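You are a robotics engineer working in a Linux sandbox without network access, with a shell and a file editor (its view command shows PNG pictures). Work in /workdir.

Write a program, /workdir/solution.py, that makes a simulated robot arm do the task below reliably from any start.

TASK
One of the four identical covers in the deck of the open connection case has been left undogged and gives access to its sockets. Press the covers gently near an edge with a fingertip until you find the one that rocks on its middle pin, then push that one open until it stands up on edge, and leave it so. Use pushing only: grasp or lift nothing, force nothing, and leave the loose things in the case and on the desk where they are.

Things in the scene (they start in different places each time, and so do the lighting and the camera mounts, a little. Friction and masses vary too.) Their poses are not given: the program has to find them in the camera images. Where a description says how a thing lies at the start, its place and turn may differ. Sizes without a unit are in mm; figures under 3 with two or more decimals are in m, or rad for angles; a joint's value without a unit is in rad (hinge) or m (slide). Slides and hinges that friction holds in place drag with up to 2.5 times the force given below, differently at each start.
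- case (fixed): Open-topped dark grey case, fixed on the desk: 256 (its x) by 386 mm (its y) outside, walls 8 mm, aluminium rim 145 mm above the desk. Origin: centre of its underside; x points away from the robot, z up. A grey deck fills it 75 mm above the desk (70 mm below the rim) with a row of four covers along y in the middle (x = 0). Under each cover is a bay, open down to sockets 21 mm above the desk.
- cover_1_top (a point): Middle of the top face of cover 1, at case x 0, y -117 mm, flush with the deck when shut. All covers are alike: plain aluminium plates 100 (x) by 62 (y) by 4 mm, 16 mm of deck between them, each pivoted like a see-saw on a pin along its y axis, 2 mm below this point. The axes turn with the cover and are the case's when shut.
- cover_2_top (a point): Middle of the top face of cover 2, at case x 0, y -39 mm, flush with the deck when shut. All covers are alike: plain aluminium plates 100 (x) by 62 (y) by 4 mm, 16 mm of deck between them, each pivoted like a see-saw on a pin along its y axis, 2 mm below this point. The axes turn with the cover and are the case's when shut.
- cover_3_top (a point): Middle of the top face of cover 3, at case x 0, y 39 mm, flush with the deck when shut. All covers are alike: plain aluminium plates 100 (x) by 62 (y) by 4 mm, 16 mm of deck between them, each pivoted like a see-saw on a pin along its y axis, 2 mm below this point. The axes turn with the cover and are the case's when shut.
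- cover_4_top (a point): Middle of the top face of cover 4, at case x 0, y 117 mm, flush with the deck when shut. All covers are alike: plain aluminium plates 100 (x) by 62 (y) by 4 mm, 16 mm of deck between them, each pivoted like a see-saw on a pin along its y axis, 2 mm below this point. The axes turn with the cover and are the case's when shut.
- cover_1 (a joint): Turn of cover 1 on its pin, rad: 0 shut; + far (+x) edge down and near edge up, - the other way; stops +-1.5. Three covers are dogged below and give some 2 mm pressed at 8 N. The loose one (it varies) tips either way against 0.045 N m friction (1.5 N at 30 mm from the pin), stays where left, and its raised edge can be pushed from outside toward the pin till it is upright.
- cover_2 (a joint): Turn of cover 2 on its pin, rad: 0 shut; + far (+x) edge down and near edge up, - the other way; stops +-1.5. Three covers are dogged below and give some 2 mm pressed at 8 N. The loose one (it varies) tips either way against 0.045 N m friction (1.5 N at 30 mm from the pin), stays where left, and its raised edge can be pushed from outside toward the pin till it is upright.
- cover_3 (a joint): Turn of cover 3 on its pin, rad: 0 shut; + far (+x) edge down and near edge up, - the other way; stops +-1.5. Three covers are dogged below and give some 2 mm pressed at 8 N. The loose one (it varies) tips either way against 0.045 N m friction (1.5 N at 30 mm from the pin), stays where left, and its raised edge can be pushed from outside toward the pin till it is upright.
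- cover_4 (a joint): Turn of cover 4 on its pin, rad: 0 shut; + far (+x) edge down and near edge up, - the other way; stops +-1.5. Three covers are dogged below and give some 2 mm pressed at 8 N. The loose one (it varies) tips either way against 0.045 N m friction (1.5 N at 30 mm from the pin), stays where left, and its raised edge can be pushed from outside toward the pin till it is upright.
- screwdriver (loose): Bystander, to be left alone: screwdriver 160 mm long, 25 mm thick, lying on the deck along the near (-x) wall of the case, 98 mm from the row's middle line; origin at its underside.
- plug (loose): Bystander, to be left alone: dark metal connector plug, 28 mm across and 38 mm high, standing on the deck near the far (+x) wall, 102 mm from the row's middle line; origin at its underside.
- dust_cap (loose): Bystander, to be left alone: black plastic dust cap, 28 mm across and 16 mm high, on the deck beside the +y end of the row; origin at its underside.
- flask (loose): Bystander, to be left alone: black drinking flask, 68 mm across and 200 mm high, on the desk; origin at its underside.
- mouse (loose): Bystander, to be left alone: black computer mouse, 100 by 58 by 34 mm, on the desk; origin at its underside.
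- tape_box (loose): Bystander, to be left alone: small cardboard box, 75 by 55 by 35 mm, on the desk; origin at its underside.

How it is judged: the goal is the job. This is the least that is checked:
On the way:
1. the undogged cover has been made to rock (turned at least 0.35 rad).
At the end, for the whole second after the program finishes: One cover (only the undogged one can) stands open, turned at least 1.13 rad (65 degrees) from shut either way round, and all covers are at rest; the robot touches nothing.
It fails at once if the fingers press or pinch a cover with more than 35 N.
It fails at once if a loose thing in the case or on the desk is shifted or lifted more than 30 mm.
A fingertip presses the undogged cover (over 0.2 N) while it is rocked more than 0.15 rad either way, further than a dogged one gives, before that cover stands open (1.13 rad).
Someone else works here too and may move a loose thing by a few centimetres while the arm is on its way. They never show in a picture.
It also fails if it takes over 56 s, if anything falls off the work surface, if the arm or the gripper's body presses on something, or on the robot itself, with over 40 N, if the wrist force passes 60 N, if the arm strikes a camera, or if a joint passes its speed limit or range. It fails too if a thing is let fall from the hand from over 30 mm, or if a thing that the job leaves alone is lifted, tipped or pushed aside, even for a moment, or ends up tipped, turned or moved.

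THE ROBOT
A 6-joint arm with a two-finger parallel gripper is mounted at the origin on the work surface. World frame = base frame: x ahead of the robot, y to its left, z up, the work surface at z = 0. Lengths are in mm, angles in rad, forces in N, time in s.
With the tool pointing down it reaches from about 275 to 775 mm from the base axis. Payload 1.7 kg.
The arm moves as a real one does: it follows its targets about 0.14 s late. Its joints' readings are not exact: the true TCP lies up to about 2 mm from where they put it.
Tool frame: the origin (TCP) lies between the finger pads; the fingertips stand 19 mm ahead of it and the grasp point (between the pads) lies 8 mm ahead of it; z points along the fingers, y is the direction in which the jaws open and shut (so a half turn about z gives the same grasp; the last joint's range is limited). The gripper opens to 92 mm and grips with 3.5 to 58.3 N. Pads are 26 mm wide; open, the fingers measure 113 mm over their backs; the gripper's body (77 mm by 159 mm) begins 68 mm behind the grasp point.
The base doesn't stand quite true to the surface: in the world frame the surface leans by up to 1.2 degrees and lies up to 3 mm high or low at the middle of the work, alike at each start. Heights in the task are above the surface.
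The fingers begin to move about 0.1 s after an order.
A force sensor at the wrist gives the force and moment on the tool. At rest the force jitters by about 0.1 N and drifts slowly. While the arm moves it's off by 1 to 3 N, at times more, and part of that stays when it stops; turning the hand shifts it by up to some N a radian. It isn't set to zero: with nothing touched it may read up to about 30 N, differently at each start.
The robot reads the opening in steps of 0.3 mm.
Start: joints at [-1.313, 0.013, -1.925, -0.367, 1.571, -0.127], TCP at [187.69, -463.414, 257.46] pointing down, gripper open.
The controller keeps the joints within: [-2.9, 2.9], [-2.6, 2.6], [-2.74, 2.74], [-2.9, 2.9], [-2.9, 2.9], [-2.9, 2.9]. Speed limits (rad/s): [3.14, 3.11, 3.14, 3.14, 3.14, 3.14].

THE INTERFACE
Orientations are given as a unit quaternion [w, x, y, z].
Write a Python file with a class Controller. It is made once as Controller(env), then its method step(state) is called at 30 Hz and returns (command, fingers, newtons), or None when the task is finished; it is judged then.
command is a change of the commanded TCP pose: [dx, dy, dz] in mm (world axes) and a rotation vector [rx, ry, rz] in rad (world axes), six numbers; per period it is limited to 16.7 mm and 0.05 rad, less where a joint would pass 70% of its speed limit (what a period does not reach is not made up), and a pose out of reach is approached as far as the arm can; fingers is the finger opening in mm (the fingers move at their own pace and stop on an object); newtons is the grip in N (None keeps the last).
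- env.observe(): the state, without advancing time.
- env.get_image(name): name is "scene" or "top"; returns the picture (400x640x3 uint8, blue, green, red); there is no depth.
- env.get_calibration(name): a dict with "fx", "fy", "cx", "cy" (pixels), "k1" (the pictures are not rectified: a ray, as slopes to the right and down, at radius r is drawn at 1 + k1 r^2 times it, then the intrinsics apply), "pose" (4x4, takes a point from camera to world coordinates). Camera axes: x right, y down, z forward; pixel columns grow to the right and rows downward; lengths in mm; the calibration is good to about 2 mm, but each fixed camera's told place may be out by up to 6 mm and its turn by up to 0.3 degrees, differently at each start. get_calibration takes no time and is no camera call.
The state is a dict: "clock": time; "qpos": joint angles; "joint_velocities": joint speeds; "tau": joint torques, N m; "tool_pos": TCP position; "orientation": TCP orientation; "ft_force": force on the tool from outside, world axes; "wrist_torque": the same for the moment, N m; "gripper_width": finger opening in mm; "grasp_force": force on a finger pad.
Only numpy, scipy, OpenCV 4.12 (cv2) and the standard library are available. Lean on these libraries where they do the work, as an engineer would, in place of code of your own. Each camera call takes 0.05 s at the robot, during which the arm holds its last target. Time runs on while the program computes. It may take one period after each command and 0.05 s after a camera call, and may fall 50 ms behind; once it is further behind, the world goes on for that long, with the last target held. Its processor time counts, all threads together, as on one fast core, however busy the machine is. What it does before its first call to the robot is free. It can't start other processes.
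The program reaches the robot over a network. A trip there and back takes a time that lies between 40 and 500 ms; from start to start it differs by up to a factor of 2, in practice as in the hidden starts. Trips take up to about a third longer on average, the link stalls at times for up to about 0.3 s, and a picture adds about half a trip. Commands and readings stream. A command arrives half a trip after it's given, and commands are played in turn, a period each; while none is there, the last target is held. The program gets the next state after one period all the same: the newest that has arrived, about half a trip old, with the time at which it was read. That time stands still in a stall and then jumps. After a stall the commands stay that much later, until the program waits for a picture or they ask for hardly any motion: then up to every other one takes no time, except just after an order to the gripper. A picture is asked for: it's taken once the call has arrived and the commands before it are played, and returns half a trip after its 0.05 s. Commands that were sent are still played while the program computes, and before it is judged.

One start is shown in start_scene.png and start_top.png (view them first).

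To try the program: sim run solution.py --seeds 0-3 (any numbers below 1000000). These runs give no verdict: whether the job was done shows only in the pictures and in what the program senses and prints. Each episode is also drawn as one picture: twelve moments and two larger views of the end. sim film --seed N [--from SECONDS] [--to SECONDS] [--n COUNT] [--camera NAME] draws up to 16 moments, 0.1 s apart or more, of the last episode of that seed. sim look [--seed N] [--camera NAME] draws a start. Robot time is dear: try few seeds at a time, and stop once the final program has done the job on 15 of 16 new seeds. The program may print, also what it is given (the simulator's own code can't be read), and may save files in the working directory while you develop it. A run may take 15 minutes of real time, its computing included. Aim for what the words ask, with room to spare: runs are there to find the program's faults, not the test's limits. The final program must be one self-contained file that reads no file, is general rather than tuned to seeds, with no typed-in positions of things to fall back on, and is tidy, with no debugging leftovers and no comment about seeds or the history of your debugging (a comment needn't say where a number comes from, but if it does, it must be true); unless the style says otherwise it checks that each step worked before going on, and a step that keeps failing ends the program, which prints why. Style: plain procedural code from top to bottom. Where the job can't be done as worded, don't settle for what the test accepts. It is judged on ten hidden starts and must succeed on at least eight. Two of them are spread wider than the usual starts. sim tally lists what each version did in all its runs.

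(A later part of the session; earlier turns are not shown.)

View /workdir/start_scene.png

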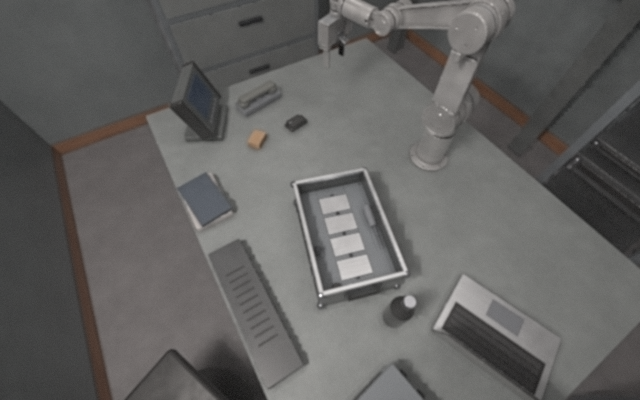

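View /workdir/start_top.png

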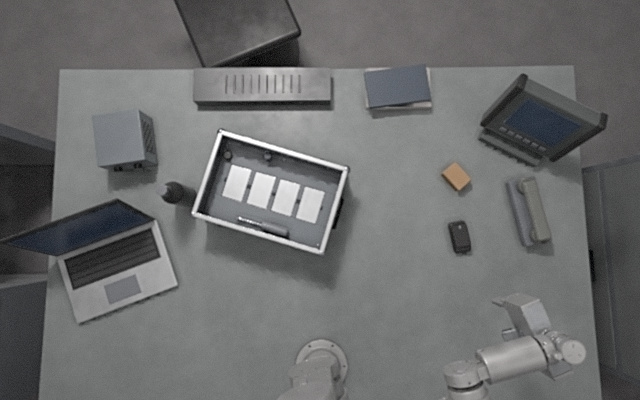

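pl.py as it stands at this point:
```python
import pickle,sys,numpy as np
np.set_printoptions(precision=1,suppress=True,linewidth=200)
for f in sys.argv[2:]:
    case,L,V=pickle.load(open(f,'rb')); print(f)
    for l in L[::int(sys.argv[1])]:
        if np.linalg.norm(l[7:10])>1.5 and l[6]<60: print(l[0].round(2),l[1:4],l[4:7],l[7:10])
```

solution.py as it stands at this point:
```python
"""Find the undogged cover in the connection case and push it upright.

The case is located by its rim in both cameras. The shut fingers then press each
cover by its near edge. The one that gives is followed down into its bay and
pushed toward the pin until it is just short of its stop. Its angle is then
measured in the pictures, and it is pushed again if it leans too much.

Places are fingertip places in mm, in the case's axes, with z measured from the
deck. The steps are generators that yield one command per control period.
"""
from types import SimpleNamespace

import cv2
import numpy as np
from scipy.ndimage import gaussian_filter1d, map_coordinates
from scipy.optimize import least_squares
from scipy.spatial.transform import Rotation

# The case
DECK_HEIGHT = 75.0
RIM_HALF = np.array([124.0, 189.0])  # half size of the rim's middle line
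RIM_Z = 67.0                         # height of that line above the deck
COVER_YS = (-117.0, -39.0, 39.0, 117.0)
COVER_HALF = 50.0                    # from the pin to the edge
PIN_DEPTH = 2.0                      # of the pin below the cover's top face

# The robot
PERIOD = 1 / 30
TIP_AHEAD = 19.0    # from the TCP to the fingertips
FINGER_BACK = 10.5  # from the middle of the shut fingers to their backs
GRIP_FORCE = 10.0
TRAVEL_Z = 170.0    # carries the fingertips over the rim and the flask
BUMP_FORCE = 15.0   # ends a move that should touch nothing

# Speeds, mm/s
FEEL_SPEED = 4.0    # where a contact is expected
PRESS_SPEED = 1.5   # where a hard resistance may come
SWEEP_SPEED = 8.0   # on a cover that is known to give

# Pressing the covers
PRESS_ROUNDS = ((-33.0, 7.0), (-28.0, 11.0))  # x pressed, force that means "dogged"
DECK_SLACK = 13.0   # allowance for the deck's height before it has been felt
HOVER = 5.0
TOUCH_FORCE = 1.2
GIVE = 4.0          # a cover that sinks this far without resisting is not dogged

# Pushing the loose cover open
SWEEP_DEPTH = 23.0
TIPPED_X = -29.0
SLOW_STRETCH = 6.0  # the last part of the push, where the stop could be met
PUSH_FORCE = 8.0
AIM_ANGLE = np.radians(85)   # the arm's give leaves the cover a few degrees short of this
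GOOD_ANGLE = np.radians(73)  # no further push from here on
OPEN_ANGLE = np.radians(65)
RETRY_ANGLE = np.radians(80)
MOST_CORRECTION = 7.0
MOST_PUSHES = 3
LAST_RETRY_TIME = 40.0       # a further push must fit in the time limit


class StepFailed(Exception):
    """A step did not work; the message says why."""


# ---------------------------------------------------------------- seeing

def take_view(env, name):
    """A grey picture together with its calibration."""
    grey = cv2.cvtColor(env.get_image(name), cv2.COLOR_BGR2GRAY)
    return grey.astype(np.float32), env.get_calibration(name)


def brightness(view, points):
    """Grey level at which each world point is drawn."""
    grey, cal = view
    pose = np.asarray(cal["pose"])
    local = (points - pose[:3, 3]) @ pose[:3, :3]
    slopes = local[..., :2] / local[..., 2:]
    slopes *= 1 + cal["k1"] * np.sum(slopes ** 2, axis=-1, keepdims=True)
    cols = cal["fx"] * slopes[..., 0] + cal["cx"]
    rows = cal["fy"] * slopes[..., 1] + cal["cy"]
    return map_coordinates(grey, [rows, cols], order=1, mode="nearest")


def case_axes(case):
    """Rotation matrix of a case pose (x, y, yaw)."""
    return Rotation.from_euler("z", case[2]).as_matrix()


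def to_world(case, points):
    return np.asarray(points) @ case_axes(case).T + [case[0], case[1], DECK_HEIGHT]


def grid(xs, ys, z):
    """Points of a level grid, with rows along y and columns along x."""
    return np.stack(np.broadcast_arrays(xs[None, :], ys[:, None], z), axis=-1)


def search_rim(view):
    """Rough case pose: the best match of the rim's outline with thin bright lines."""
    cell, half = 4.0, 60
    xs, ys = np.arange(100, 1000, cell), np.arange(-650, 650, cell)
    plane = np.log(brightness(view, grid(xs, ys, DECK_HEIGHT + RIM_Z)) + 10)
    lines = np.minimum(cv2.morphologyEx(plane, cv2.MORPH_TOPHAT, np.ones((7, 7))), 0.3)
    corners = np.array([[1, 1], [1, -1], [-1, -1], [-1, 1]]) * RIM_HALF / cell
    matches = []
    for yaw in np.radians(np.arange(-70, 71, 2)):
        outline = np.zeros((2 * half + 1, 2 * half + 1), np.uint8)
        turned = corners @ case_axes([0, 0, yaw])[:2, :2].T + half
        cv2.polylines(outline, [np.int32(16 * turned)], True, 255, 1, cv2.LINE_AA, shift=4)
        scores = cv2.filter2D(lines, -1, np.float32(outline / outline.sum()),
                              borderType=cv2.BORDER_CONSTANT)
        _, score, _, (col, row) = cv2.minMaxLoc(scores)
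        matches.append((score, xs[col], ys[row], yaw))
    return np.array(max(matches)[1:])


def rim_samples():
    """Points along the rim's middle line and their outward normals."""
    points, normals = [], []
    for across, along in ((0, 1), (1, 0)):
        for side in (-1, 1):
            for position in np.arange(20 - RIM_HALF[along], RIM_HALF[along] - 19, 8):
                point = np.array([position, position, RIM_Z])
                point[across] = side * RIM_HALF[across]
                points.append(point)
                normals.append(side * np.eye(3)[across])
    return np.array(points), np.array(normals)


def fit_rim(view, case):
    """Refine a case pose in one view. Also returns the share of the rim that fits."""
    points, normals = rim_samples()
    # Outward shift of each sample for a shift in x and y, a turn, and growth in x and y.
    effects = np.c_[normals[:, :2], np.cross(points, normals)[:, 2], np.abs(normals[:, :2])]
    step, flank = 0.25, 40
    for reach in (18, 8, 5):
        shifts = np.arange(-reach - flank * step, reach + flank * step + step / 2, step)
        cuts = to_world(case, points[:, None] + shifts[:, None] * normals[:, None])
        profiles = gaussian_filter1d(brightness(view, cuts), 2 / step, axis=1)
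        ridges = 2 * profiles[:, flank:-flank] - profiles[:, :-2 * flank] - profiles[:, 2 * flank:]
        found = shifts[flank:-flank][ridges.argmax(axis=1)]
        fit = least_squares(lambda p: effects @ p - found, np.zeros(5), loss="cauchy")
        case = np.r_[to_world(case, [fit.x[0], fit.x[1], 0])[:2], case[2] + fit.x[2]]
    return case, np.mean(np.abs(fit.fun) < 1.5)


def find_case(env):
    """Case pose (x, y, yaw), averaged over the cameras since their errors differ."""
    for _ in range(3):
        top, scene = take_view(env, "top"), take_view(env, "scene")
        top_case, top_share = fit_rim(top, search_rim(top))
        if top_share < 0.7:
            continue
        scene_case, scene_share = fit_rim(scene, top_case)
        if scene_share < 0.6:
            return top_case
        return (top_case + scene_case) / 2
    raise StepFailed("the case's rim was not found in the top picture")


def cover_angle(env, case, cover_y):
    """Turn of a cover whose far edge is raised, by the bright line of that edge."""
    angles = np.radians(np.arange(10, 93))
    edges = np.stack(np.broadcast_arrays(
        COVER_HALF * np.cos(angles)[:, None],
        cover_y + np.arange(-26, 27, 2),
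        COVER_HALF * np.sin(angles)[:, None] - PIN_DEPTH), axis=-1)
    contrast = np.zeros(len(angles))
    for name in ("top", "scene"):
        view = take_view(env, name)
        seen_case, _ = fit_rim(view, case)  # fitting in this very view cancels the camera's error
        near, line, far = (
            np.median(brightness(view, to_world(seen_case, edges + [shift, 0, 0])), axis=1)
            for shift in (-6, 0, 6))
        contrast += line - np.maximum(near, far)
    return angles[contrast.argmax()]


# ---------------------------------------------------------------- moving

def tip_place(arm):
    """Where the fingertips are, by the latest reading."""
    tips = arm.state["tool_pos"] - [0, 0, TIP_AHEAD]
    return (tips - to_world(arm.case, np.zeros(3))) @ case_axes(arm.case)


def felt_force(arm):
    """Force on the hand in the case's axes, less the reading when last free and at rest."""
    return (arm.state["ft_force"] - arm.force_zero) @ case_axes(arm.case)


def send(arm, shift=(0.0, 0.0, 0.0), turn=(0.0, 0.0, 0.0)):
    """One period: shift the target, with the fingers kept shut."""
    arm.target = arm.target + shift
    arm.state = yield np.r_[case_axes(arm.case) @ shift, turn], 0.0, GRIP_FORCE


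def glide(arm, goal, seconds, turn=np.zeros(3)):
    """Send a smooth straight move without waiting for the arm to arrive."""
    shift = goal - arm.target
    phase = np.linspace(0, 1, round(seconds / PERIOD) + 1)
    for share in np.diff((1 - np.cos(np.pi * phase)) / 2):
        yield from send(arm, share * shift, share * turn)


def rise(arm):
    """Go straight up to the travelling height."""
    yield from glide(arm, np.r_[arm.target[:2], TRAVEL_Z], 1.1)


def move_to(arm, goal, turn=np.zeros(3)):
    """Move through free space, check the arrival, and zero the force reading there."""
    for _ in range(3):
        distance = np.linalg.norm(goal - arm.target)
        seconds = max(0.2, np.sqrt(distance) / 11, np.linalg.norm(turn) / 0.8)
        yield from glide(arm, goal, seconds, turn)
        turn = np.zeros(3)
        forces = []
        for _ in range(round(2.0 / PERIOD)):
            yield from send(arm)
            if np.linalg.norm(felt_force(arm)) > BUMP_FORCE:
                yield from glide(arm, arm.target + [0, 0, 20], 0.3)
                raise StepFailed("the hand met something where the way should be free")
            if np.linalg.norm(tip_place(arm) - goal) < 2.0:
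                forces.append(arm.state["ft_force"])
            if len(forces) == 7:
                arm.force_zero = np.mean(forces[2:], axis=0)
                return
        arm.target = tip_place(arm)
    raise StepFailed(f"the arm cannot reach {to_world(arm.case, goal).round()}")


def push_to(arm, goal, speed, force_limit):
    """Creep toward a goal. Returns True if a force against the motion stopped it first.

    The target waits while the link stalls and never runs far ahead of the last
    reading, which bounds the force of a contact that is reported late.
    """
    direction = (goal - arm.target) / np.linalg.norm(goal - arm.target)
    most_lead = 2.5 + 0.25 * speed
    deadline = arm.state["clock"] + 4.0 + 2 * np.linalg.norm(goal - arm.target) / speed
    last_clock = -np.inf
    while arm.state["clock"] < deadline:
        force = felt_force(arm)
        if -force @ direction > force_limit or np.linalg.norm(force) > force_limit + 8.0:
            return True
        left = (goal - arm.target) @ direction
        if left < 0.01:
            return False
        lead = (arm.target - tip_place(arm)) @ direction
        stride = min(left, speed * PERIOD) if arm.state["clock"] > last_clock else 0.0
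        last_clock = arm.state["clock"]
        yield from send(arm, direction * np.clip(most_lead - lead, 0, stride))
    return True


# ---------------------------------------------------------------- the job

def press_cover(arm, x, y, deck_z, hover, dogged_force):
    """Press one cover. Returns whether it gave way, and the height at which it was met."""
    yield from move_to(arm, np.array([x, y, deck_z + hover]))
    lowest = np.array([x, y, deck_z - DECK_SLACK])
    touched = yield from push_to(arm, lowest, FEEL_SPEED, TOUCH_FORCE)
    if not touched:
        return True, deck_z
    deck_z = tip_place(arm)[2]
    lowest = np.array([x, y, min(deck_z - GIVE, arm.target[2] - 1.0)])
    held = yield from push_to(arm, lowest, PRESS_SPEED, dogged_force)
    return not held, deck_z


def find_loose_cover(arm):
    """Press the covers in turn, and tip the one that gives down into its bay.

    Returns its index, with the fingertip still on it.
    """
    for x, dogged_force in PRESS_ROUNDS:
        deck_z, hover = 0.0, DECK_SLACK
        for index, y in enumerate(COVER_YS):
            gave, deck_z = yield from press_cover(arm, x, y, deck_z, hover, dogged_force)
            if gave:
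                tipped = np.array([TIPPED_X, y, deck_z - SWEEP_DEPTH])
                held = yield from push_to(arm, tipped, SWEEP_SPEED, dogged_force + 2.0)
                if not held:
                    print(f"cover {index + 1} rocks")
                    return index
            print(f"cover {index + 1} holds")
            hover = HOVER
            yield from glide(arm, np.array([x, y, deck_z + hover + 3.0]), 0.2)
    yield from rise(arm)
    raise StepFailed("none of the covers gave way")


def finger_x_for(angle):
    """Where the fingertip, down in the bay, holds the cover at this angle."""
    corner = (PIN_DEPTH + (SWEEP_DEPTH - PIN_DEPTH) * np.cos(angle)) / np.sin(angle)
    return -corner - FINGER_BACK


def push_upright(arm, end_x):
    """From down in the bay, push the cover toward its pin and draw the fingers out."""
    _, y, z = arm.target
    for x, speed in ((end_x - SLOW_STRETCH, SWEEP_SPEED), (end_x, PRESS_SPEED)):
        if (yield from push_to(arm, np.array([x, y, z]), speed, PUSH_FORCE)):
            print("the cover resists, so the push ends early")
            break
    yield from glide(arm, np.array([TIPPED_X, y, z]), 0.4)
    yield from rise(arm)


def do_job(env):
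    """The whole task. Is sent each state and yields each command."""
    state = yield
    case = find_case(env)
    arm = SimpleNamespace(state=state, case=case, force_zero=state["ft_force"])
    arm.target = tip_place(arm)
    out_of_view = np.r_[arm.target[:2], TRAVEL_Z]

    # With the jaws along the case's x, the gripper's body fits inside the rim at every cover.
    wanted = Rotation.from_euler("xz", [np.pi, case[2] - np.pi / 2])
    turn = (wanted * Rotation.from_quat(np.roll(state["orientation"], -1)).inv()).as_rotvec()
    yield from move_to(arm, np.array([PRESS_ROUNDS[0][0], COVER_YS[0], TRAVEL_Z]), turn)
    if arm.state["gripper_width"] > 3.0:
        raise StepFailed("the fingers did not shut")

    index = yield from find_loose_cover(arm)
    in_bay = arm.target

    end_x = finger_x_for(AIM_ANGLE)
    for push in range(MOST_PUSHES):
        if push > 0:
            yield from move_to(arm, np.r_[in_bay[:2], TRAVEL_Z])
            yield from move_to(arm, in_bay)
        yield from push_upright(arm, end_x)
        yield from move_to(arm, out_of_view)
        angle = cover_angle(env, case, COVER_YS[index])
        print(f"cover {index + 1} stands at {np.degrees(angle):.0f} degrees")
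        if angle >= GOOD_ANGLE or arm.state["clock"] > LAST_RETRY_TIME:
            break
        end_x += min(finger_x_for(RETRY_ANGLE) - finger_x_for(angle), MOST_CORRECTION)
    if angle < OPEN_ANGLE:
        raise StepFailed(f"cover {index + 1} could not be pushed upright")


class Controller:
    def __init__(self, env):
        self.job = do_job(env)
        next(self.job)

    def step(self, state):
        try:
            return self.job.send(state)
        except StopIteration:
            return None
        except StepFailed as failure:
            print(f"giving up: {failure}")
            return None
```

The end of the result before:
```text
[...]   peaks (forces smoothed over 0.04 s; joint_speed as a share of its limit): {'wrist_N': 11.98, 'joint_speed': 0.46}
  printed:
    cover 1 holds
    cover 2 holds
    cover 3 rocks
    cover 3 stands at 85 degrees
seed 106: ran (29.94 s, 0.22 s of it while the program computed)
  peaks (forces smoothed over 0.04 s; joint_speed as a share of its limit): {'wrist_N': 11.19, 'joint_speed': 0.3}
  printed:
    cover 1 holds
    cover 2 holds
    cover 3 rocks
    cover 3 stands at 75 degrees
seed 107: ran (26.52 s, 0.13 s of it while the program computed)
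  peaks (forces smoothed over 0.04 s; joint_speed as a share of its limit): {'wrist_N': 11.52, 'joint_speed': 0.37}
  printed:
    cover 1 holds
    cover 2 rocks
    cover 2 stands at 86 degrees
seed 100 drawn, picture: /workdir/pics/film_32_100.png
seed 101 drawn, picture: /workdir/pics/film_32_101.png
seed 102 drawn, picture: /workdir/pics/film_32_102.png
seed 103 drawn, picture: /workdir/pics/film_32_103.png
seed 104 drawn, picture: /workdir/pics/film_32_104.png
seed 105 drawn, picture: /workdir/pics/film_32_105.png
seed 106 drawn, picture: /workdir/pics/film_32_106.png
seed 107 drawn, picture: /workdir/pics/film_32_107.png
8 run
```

```bash
cd /workdir; rm data/r_*; cat solution.py tail.py > dbg.py; sim run dbg.py --seeds 102; python3 pl.py 6 data/r_*
```

```text
seed 102: ran (46.91 s, 0.15 s of it while the program computed)
  peaks (forces smoothed over 0.04 s; joint_speed as a share of its limit): {'wrist_N': 14.21, 'joint_speed': 0.42}
  printed:
    cover 1 holds
    cover 2 rocks
    the cover resists, so the push ends early
    cover 2 stands at 70 degrees
    the cover resists, so the push ends early
    cover 2 stands at 86 degrees
    data/r_575_52.pkl [ 5.7519e+02  5.2670e+01 -2.3000e-01]
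seed 102 drawn, picture: /workdir/pics/film_33_102.png
1 run
data/r_575_52.pkl
4.04 [ -33.  -117.    14.3] [ -33.  -117.2   36.9] [ 0.8 -1.3  0.1]
8.04 [ -33.  -117.     0.5] [ -32.8 -117.2    2.3] [-3.1 -0.7  3.3]
8.25 [ -33.  -117.     0.2] [ -32.8 -117.2    1.7] [-7.  -1.7  7.6]
8.44 [ -33.  -117.    10.3] [ -32.8 -117.2    1.4] [-9.1 -1.8 10.7]
11.04 [-33.  -39.    1.9] [-32.6 -39.1   3.3] [-3.6 -0.1  5. ]
11.25 [-33.  -39.    1.6] [-32.7 -39.2   2.9] [-4.  -0.1  5.5]
11.45 [-33.  -39.    1.3] [-32.7 -39.2   2.5] [-4.1  0.   5.6]
11.65 [-33. -39.   1.] [-32.7 -39.2   2.2] [-4.2  0.2  5.5]
11.73 [-33.  -39.    0.8] [-32.7 -39.1   2.1] [-4.2  0.3  5.6]
12.05 [-33.  -39.    0.6] [-32.7 -39.1   1.8] [-4.2  0.   5.5]
12.25 [-33.  -39.    0.3] [-32.7 -39.1   1.6] [-4.1 -0.   5.4]
12.45 [-33. -39.   0.] [-32.7 -39.1   1.3] [-4.1  0.   5.3]
12.64 [-33.  -39.   -0.3] [-32.7 -39.1   1. ] [-4.1  0.2  5.4]
12.85 [-33.  -39.   -0.6] [-32.7 -39.2   0.7] [-4.2  0.1  5.3]
13.04 [-32.7 -39.   -2.1] [-32.6 -39.1   0.3] [-4.5  0.1  5.1]
13.24 [-32.3 -39.   -3.7] [-32.5 -39.1  -1.1] [-4.   0.3  5.5]
13.45 [-32.  -39.   -5.3] [-32.3 -39.1  -2.9] [-1.2  0.2  5.4]
13.65 [-31.7 -39.   -6.8] [-32.  -39.1  -4.4] [0.1 0.1 6.1]
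13.84 [-31.4 -39.   -8.4] [-31.6 -39.   -5.7] [ 1.  -0.8  6.3]
14.04 [-31. -39. -10.] [-31.1 -39.   -7.1] [ 1.8 -1.3  6.7]
14.24 [-30.7 -39.  -11.5] [-30.9 -38.9  -8.7] [ 1.3 -0.1  7. ]
14.44 [-30.4 -39.  -12.8] [-30.7 -38.9 -10.3] [ 1.  -0.1  6.6]
14.62 [-30.1 -39.  -14.4] [-30.6 -38.8 -11.7] [0.6 0.1 6.6]
14.84 [-29.8 -39.  -16. ] [-30.4 -38.8 -13.6] [0.1 0.2 6.5]
15.04 [-29.4 -39.  -17.5] [-30.3 -38.8 -15.4] [-0.   0.1  6. ]
15.25 [-29.1 -39.  -19.1] [-30.1 -38.8 -17.1] [-0.7 -0.1  5.6]
15.44 [-27.9 -39.  -19.6] [-30.  -38.8 -18.8] [-0.9  0.2  5.7]
15.64 [-26.3 -39.  -19.6] [-29.2 -38.7 -19.8] [-2.4 -1.1  3.3]
15.83 [-24.7 -39.  -19.6] [-28.1 -38.5 -20.4] [-4.2 -3.9  0.5]
16.02 [-23.1 -39.  -19.6] [-27.  -38.4 -20.9] [-4.9 -3.  -0.2]
16.23 [-21.5 -39.  -19.6] [-25.8 -38.2 -21.4] [-5.8 -2.4 -1.3]
16.45 [-20.3 -39.  -19.6] [-24.4 -38.  -21.7] [-5.7 -2.  -1.9]
16.64 [-20.3 -39.  -19.6] [-23.4 -37.8 -21.8] [-5.7 -1.7 -2.2]
16.84 [-20.3 -39.  -19.6] [-23.2 -37.8 -21.8] [-5.7 -1.9 -2.3]
17.04 [-20.3 -39.  -19.6] [-23.2 -37.8 -21.8] [-5.6 -1.8 -2.4]
17.23 [-20.3 -39.  -19.6] [-23.2 -37.8 -21.8] [-5.7 -1.9 -2.3]
17.44 [-20.3 -39.  -19.6] [-23.2 -37.8 -21.8] [-5.6 -1.9 -2.4]
17.65 [-20.3 -39.  -19.6] [-23.2 -37.8 -21.8] [-5.7 -1.8 -2.4]
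17.84 [-20.3 -39.  -19.6] [-23.2 -37.8 -21.8] [-5.7 -1.9 -2.4]
18.04 [-20.3 -39.  -19.6] [-23.2 -37.8 -21.8] [-5.7 -1.9 -2.4]
18.24 [-20.3 -39.  -19.6] [-23.2 -37.8 -21.8] [-5.8 -1.9 -2.4]
18.45 [-20.3 -39.  -19.6] [-23.2 -37.8 -21.8] [-5.6 -2.  -2.4]
18.64 [-20.3 -39.  -19.6] [-23.2 -37.8 -21.8] [-5.8 -2.  -2.3]
18.84 [-20.3 -39.  -19.6] [-23.2 -37.8 -21.8] [-5.6 -1.8 -2.4]
19.04 [-20.3 -39.  -19.6] [-23.2 -37.8 -21.8] [-5.7 -1.9 -2.4]
19.24 [-20.3 -39.  -19.6] [-23.2 -37.8 -21.8] [-5.7 -2.  -2.3]
19.44 [-20.3 -39.  -19.6] [-23.2 -37.8 -21.8] [-5.7 -1.9 -2.4]
19.6 [-20.3 -39.  -19.6] [-23.2 -37.8 -21.8] [-5.7 -1.9 -2.4]
19.85 [-20.3 -39.  -19.6] [-23.2 -37.8 -21.8] [-5.6 -2.  -2.4]
20.04 [-20.3 -39.  -19.6] [-23.2 -37.8 -21.8] [-5.6 -1.9 -2.3]
20.23 [-20.3 -39.  -19.6] [-23.2 -37.8 -21.8] [-5.6 -2.  -2.4]
20.45 [-20.3 -39.  -19.6] [-23.2 -37.8 -21.8] [-5.7 -2.  -2.3]
20.63 [-20.3 -39.  -19.6] [-23.2 -37.8 -21.8] [-5.7 -2.1 -2.3]
20.84 [-20.3 -39.  -19.6] [-23.2 -37.8 -21.8] [-5.7 -2.  -2.4]
21.05 [-20.3 -39.  -19.6] [-23.2 -37.8 -21.8] [-5.7 -2.  -2.4]
21.24 [-20.3 -39.  -19.6] [-23.2 -37.8 -21.8] [-5.6 -2.  -2.3]
21.44 [-20.3 -39.  -19.6] [-23.2 -37.8 -21.8] [-5.8 -2.  -2.3]
21.64 [-20.3 -39.  -19.6] [-23.2 -37.8 -21.8] [-5.7 -2.1 -2.4]
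21.84 [-20.3 -39.  -19.6] [-23.2 -37.8 -21.8] [-5.7 -1.9 -2.3]
22.05 [-20.3 -39.  -19.6] [-23.2 -37.8 -21.8] [-5.7 -1.9 -2.3]
22.25 [-20.3 -39.  -19.6] [-23.2 -37.8 -21.8] [-5.7 -1.9 -2.4]
22.44 [-20.3 -39.  -19.6] [-23.2 -37.8 -21.8] [-5.7 -2.  -2.4]
22.64 [-20.3 -39.  -19.6] [-23.2 -37.8 -21.8] [-5.7 -1.9 -2.3]
22.83 [-20.3 -39.  -19.6] [-23.2 -37.8 -21.8] [-5.8 -1.9 -2.4]
23.04 [-20.3 -39.  -19.6] [-23.2 -37.8 -21.9] [-5.7 -2.  -2.4]
23.24 [-20.3 -39.  -19.6] [-23.2 -37.8 -21.8] [-5.7 -1.9 -2.3]
23.44 [-20.3 -39.  -19.6] [-23.2 -37.8 -21.8] [-5.7 -2.  -2.3]
23.64 [-20.3 -39.  -19.6] [-23.2 -37.8 -21.8] [-5.7 -2.  -2.4]
23.83 [-20.3 -39.  -19.6] [-23.2 -37.8 -21.8] [-5.7 -1.9 -2.3]
24.05 [-20.3 -39.  -19.6] [-23.2 -37.8 -21.8] [-5.8 -1.9 -2.4]
24.24 [-20.3 -39.  -19.6] [-23.2 -37.8 -21.8] [-5.7 -1.9 -2.4]
24.45 [-20.3 -39.  -19.6] [-23.2 -37.8 -21.8] [-5.8 -1.9 -2.3]
24.65 [-20.3 -39.  -19.6] [-23.2 -37.8 -21.8] [-5.7 -1.8 -2.4]
24.83 [-20.3 -39.  -19.6] [-23.2 -37.8 -21.8] [-5.7 -1.8 -2.3]
25.04 [-20.3 -39.  -19.6] [-23.2 -37.8 -21.8] [-5.8 -1.9 -2.3]
25.22 [-20.3 -39.  -19.6] [-23.2 -37.8 -21.8] [-5.8 -1.8 -2.4]
25.45 [-20.3 -39.  -19.6] [-23.2 -37.8 -21.8] [-5.7 -1.8 -2.4]
25.64 [-20.3 -39.  -19.6] [-23.2 -37.8 -21.8] [-5.7 -1.9 -2.4]
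25.84 [-20.3 -39.  -19.6] [-23.2 -37.8 -21.8] [-5.8 -1.9 -2.4]
26.04 [-20.3 -39.  -19.6] [-23.2 -37.8 -21.8] [-5.8 -1.8 -2.3]
26.25 [-20.3 -39.  -19.6] [-23.2 -37.8 -21.8] [-5.8 -1.9 -2.4]
26.44 [-20.3 -39.  -19.6] [-23.2 -37.8 -21.8] [-5.8 -1.9 -2.4]
26.64 [-20.3 -39.  -19.6] [-23.2 -37.8 -21.8] [-5.7 -1.9 -2.5]
26.84 [-20.3 -39.  -19.6] [-23.2 -37.8 -21.8] [-5.8 -1.9 -2.4]
27.05 [-20.3 -39.  -19.6] [-23.2 -37.8 -21.8] [-5.8 -1.9 -2.4]
27.24 [-20.3 -39.  -19.6] [-23.2 -37.8 -21.8] [-5.7 -1.9 -2.3]
27.45 [-20.3 -39.  -19.6] [-23.2 -37.8 -21.8] [-5.8 -1.9 -2.4]
27.65 [-20.3 -39.  -19.6] [-23.2 -37.8 -21.8] [-5.8 -1.9 -2.4]
27.83 [-20.3 -39.  -19.6] [-23.2 -37.8 -21.8] [-5.8 -1.9 -2.3]
28.04 [-20.3 -39.  -19.6] [-23.2 -37.8 -21.8] [-5.8 -2.  -2.4]
28.23 [-20.3 -39.  -19.6] [-23.2 -37.8 -21.8] [-5.8 -2.  -2.4]
28.44 [-20.3 -39.  -19.6] [-23.2 -37.8 -21.8] [-5.9 -1.9 -2.4]
28.64 [-23.5 -39.  -19.6] [-23.2 -37.8 -21.8] [-5.8 -1.9 -2.4]
29.44 [-29.  -39.   79.7] [-30.8 -38.9  21.4] [-0.5  0.1 -1.6]
38.34 [-20.2 -39.  -19.6] [-22.4 -38.3 -19.2] [-3.4 -1.1  2.3]
38.55 [-18.6 -39.  -19.6] [-21.2 -38.3 -19.6] [-4.7  0.2  1.2]
38.68 [-17.3 -39.  -19.6] [-20.2 -38.3 -19.9] [-5.1  1.5 -0.1]
38.97 [-16.7 -39.  -19.6] [-19.  -38.3 -20.3] [-4.9  1.9 -0.9]
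39.17 [-16.1 -39.  -19.6] [-18.6 -38.4 -20.4] [-5.   1.7 -1.1]
39.36 [-15.8 -39.  -19.6] [-17.7 -38.3 -20.6] [-5.1  1.9 -1.6]
39.56 [-15.5 -39.  -19.6] [-17.4 -38.3 -20.7] [-5.3  2.  -1.9]
39.77 [-15.2 -39.  -19.6] [-17.1 -38.4 -20.7] [-5.2  2.2 -2. ]
39.96 [-15.1 -39.  -19.6] [-16.9 -38.3 -20.8] [-5.1  2.  -2.1]
40.17 [-14.8 -39.  -19.6] [-16.7 -38.3 -20.8] [-5.1  2.  -2.2]
40.36 [-14.5 -39.  -19.6] [-16.5 -38.3 -20.8] [-5.2  2.2 -2.2]
40.57 [-14.2 -39.  -19.6] [-16.2 -38.3 -20.9] [-5.3  2.1 -2.4]
40.76 [-13.9 -39.  -19.6] [-16.1 -38.3 -20.9] [-7.9  1.9 -0.1]
40.97 [-19.5 -39.  -19.6] [-16.  -38.3 -20.9] [-10.8   1.4   2.4]
```

```bash
cd /workdir; cat > ed3.py <<'E'
s=open('solution.py').read()
def rep(a,b,new):
    global s
    i=s.index(a); j=s.index(b,i); s=s[:i]+new+s[j:]
def sub(a,b):
    global s
    assert s.count(a)==1,a; s=s.replace(a,b)
rep('    The target waits while','# -------','''    The target waits while the link stalls, since a contact would go unnoticed.
    """
    direction = (goal - arm.target) / np.linalg.norm(goal - arm.target)
    last_clock = -np.inf
    while True:
        force = felt_force(arm)
        if -force @ direction > force_limit or np.linalg.norm(force) > force_limit + 8.0:
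            return True
        left = (goal - arm.target) @ direction
        if left < 0.01:
            return False
        stride = min(left, speed * PERIOD) if arm.state["clock"] > last_clock else 0.0
        last_clock = arm.state["clock"]
        yield from send(arm, direction * stride)


''')
sub('''    for x, dogged_force in PRESS_ROUNDS:
''','''    shut_heights = {}  # as first felt, before a press could have tipped the cover
    for x, dogged_force in PRESS_ROUNDS:
''')
sub('''            gave, deck_z = yield from press_cover(arm, x, y, deck_z, hover, dogged_force)
''','''            gave, met_z = yield from press_cover(arm, x, y, deck_z, hover, dogged_force)
            deck_z = shut_heights.setdefault(index, met_z)
''')
rep('def push_upright','def do_job','''def push_upright(arm, safe_x, end_x):
    """From down in the bay, push the cover toward its pin and draw the fingers out.

    Beyond safe_x the cover could meet its stop, so the push is slow there.
    Returns how far the push got.
    """
    _, y, z = arm.target
    for x, speed in ((safe_x, SWEEP_SPEED), (end_x, PRESS_SPEED)):
        if x > arm.target[0] and (yield from push_to(arm, np.array([x, y, z]), speed, PUSH_FORCE)):
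            print("the cover resists, so the push ends here")
            break
    reached_x = arm.target[0]
    yield from glide(arm, np.array([TIPPED_X, y, z]), 0.4)
    yield from rise(arm)
    return reached_x


''')
sub('''    for push in range(MOST''','''    safe_x = end_x - SLOW_STRETCH
    for push in range(MOST''')
sub("        yield from push_upright(arm, end_x)\n","        reached_x = yield from push_upright(arm, safe_x, end_x)\n")
sub("        end_x += min(","        safe_x = reached_x - 2.0\n        end_x = reached_x + min(")
rep('SWEEP_DEPTH = ','\n\nclass StepF','''SWEEP_DEPTH = 23.0           # of the fingertip in the bay
TIPPED_X = -29.0             # where the fingertip goes in and out of the bay
SLOW_STRETCH = 7.0           # allowance for the error in the case's place
PUSH_FORCE = 8.0             # more than the pin's friction accounts for
AIM_ANGLE = np.radians(85)   # the arm's give leaves the cover a few degrees short of this
GOOD_ANGLE = np.radians(73)  # no further push from here on
OPEN_ANGLE = np.radians(65)  # the least that counts as open
RETRY_ANGLE = np.radians(80)
MOST_CORRECTION = 7.0
MOST_PUSHES = 3
LAST_RETRY_TIME = 38.0       # a further push must fit in the time limit
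''')
sub("until it is just short of its stop.","until it is at or just short of its stop.")
sub("""cover by its near edge. The one that gives is followed down into its bay and
pushed toward the pin until it is at or just short of its stop. Its angle is then
measured in the pictures, and it is pushed again if it leans too much.""","""cover by its near edge. The one that gives is followed down into its bay and
pushed toward the pin until it is at or just short of its stop. Its angle is
then measured in the pictures, and it is pushed again if it leans too much.""")
open('solution.py','w').write(s)
E
python3 ed3.py; cat solution.py tail.py > dbg.py
(cat dbg.py; echo "PRESS_ROUNDS=((-33.0,2.0),(-28.0,11.0))") > dbg2.py
(cat dbg.py; echo "cover_angle=lambda *a: 0.5") > dbg3.py
sim run dbg.py --seeds 102; sim run dbg2.py --seeds 100; sim run dbg3.py --seeds 101
```

```text
seed 102: ran (27.19 s, 0.15 s of it while the program computed)
  peaks (forces smoothed over 0.04 s; joint_speed as a share of its limit): {'wrist_N': 14.21, 'joint_speed': 0.42}
  printed:
    cover 1 holds
    cover 2 rocks
    cover 2 stands at 82 degrees
    data/r_575_52.pkl [ 5.7519e+02  5.2670e+01 -2.3000e-01]
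seed 102 drawn, picture: /workdir/pics/film_34_102.png
1 run
seed 100: ran (41.42 s, 0.18 s of it while the program computed)
  peaks (forces smoothed over 0.04 s; joint_speed as a share of its limit): {'wrist_N': 17.6, 'joint_speed': 0.4}
  printed:
    cover 1 holds
    cover 2 holds
    cover 3 holds
    cover 4 holds
    cover 1 holds
    cover 2 rocks
    cover 2 stands at 77 degrees
    data/r_600_23.pkl [ 6.005e+02  2.374e+01 -1.800e-01]
seed 100 drawn, picture: /workdir/pics/film_35_100.png
1 run
seed 101: ran (45.08 s, 0.11 s of it while the program computed)
  peaks (forces smoothed over 0.04 s; joint_speed as a share of its limit): {'wrist_N': 15.05, 'joint_speed': 0.35}
  printed:
    cover 1 rocks
    the cover resists, so the push ends here
    cover 1 stands at 29 degrees
    the cover resists, so the push ends here
    cover 1 stands at 29 degrees
    the cover resists, so the push ends here
    cover 1 stands at 29 degrees
    giving up: cover 1 could not be pushed upright
    data/r_611_-20.pkl [ 6.1132e+02 -2.0100e+01 -4.0000e-02]
seed 101 drawn, picture: /workdir/pics/film_36_101.png
1 run
```

```bash
cd /workdir; sim run solution.py --seeds 200-207 | grep -v drawn; ls pics | grep _20[0-7]
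```

```text
seed 200: ran (27.24 s, 0.21 s of it while the program computed)
  peaks (forces smoothed over 0.04 s; joint_speed as a share of its limit): {'wrist_N': 10.85, 'joint_speed': 0.34}
  printed:
    cover 1 holds
    cover 2 rocks
    cover 2 stands at 73 degrees
seed 201: ran (32.95 s, 0.22 s of it while the program computed)
  peaks (forces smoothed over 0.04 s; joint_speed as a share of its limit): {'wrist_N': 12.87, 'joint_speed': 0.39}
  printed:
    cover 1 holds
    cover 2 holds
    cover 3 holds
    cover 4 rocks
    cover 4 stands at 80 degrees
seed 202: ran (23.3 s, 0.22 s of it while the program computed)
  peaks (forces smoothed over 0.04 s; joint_speed as a share of its limit): {'wrist_N': 10.92, 'joint_speed': 0.37}
  printed:
    cover 1 rocks
    the cover resists, so the push ends here
    cover 1 stands at 87 degrees
seed 203: ran (34.13 s, 0.17 s of it while the program computed)
  peaks (forces smoothed over 0.04 s; joint_speed as a share of its limit): {'wrist_N': 13.64, 'joint_speed': 0.47}
  printed:
    cover 1 holds
    cover 2 holds
    cover 3 holds
    cover 4 rocks
    the cover resists, so the push ends here
    cover 4 stands at 86 degrees
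seed 204: ran (26.73 s, 0.28 s of it while the program computed)
  peaks (forces smoothed over 0.04 s; joint_speed as a share of its limit): {'wrist_N': 11.46, 'joint_speed': 0.35}
  printed:
    cover 1 holds
    cover 2 rocks
    cover 2 stands at 86 degrees
seed 205: ran (33.47 s, 0.25 s of it while the program computed)
  peaks (forces smoothed over 0.04 s; joint_speed as a share of its limit): {'wrist_N': 11.34, 'joint_speed': 0.38}
  printed:
    cover 1 holds
    cover 2 holds
    cover 3 holds
    cover 4 rocks
    cover 4 stands at 79 degrees
seed 206: ran (44.26 s, 0.26 s of it while the program computed)
  peaks (forces smoothed over 0.04 s; joint_speed as a share of its limit): {'wrist_N': 11.46, 'joint_speed': 0.37}
  printed:
    cover 1 holds
    cover 2 holds
    cover 3 rocks
    cover 3 stands at 72 degrees
    cover 3 stands at 80 degrees
seed 207: ran (38.03 s, 0.22 s of it while the program computed)
  peaks (forces smoothed over 0.04 s; joint_speed as a share of its limit): {'wrist_N': 7.03, 'joint_speed': 0.36}
  printed:
    cover 1 rocks
    cover 1 stands at 69 degrees
    cover 1 stands at 79 degrees
8 run
film_44_200.png
film_44_201.png
film_44_202.png
film_44_203.png
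film_44_204.png
film_44_205.png
film_44_206.png
film_44_207.png
```

```bash
cd /workdir; sim run solution.py --seeds 208-215 | grep -v drawn; python3 - <<'E'
import cv2,glob,numpy as np
t=[]
for s in range(200,216):
    im=cv2.imread(sorted(glob.glob(f'pics/film_*_{s}.png'))[-1])
    c=cv2.resize(im[745:985,110:470],None,fx=1.35,fy=1.35,interpolation=cv2.INTER_CUBIC); cv2.putText(c,str(s),(5,20),0,.7,(0,255,255),2); t.append(c)
cv2.imwrite('m.png',np.vstack([np.hstack(t[i:i+4]) for i in range(0,16,4)]))
E
sim tally
```

View /workdir/m.png

View /workdir/pics/film_44_203.png

```text
seed 208: ran (24.05 s, 0.23 s of it while the program computed)
  peaks (forces smoothed over 0.04 s; joint_speed as a share of its limit): {'wrist_N': 5.33, 'joint_speed': 0.28}
  printed:
    cover 1 rocks
    cover 1 stands at 75 degrees
seed 209: ran (27.49 s, 0.24 s of it while the program computed)
  peaks (forces smoothed over 0.04 s; joint_speed as a share of its limit): {'wrist_N': 11.96, 'joint_speed': 0.35}
  printed:
    cover 1 holds
    cover 2 rocks
    cover 2 stands at 85 degrees
seed 210: ran (33.84 s, 0.23 s of it while the program computed)
  peaks (forces smoothed over 0.04 s; joint_speed as a share of its limit): {'wrist_N': 11.25, 'joint_speed': 0.41}
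  printed:
    cover 1 holds
    cover 2 holds
    cover 3 holds
    cover 4 rocks
    cover 4 stands at 85 degrees
seed 211: ran (38.77 s, 0.25 s of it while the program computed)
  peaks (forces smoothed over 0.04 s; joint_speed as a share of its limit): {'wrist_N': 6.61, 'joint_speed': 0.29}
  printed:
    cover 1 rocks
    cover 1 stands at 71 degrees
    cover 1 stands at 81 degrees
seed 212: ran (38.58 s, 0.23 s of it while the program computed)
  peaks (forces smoothed over 0.04 s; joint_speed as a share of its limit): {'wrist_N': 6.57, 'joint_speed': 0.3}
  printed:
    cover 1 rocks
    cover 1 stands at 70 degrees
    cover 1 stands at 79 degrees
seed 213: ran (23.57 s, 0.25 s of it while the program computed)
  peaks (forces smoothed over 0.04 s; joint_speed as a share of its limit): {'wrist_N': 4.33, 'joint_speed': 0.31}
  printed:
    cover 1 rocks
    cover 1 stands at 81 degrees
seed 214: ran (23.97 s, 0.19 s of it while the program computed)
  peaks (forces smoothed over 0.04 s; joint_speed as a share of its limit): {'wrist_N': 5.76, 'joint_speed': 0.29}
  printed:
    cover 1 rocks
    cover 1 stands at 77 degrees
seed 215: ran (23.5 s, 0.19 s of it while the program computed)
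  peaks (forces smoothed over 0.04 s; joint_speed as a share of its limit): {'wrist_N': 11.09, 'joint_speed': 0.25}
  printed:
    cover 1 rocks
    the cover resists, so the push ends here
    cover 1 stands at 86 degrees
8 run
versions 1-2: 9 runs
version 3, exp.py: 3 runs, on seeds 0-2; peak wrist force 22 N, highest fall 0 mm, largest shift of a thing to be left alone 0 mm
version 4, dbg.py: 4 runs, on seeds 0-3; peak wrist force 31 N, highest fall 0 mm, largest shift of a thing to be left alone 0 mm
version 5, dbg.py: 4 runs, on seeds 4-7; peak wrist force 12 N, highest fall 0 mm, largest shift of a thing to be left alone 0 mm
version 6, dbg2.py: 2 runs, on seeds 8-9; peak wrist force 11 N, highest fall 0 mm, largest shift of a thing to be left alone 0 mm
version 7, dbg2.py: 1 runs, on seeds 3; peak wrist force 11 N, highest fall 0 mm, largest shift of a thing to be left alone 0 mm
version 8, dbg3.py: 1 runs, on seeds 4; peak wrist force 11 N, highest fall 0 mm, largest shift of a thing to be left alone 0 mm
version 9, solution.py: 8 runs, on seeds 100-107; peak wrist force 14 N, highest fall 0 mm, largest shift of a thing to be left alone 0 mm
version 10, dbg.py: 1 runs, on seeds 102; peak wrist force 14 N, highest fall 0 mm, largest shift of a thing to be left alone 0 mm
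version 11, dbg.py: 1 runs, on seeds 102; peak wrist force 14 N, highest fall 0 mm, largest shift of a thing to be left alone 0 mm
version 12, dbg2.py: 1 runs, on seeds 100; peak wrist force 18 N, highest fall 0 mm, largest shift of a thing to be left alone 0 mm
version 13, dbg3.py: 1 runs, on seeds 101; peak wrist force 15 N, highest fall 0 mm, largest shift of a thing to be left alone 0 mm
version 14, solution.py as it stands: 16 runs, on seeds 200-215; peak wrist force 14 N, highest fall 0 mm, largest shift of a thing to be left alone 0 mm
```

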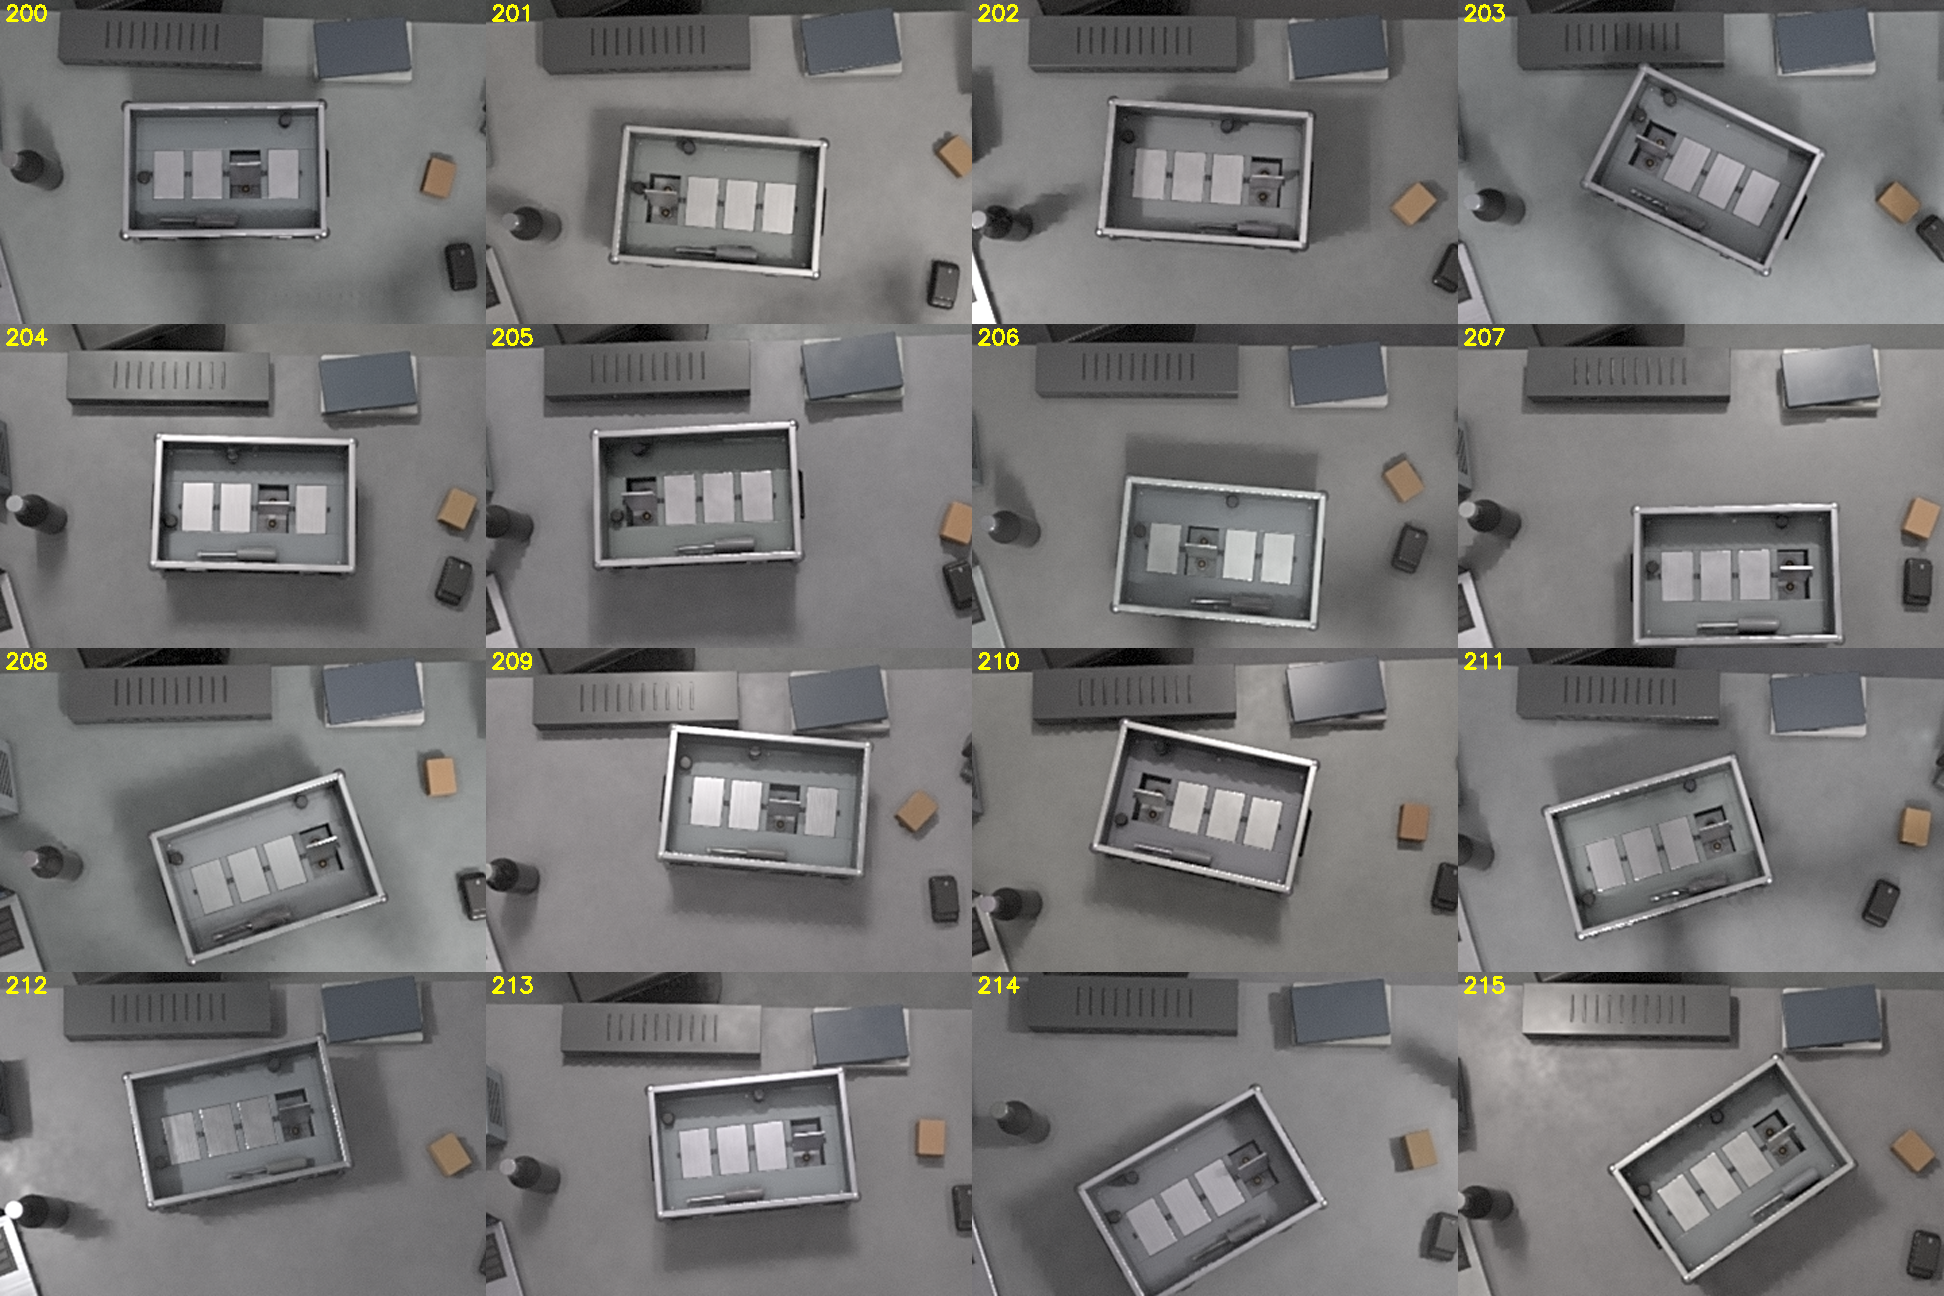

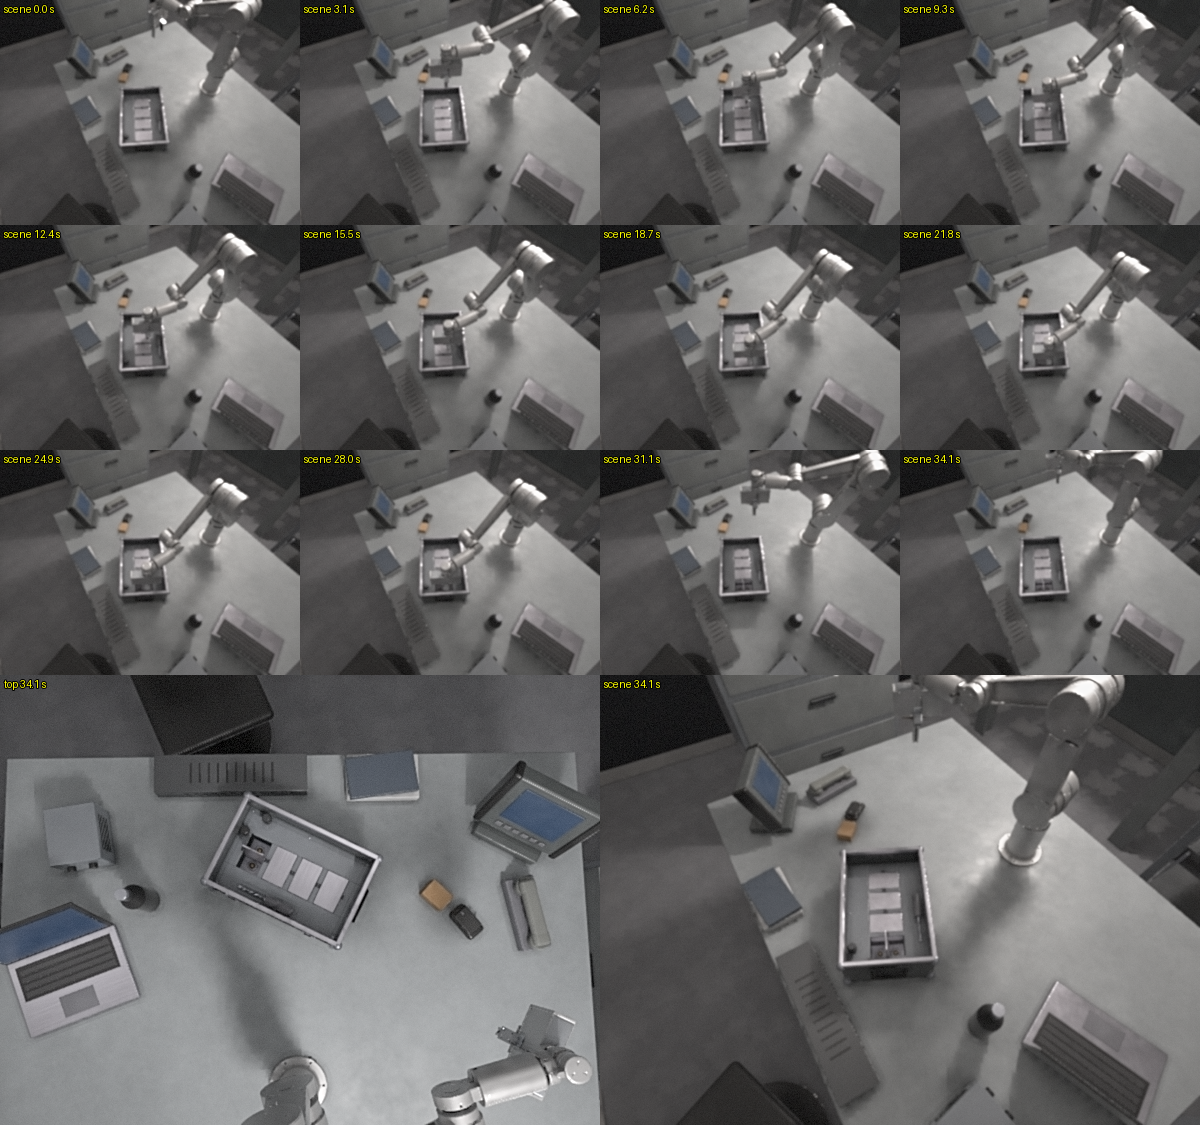

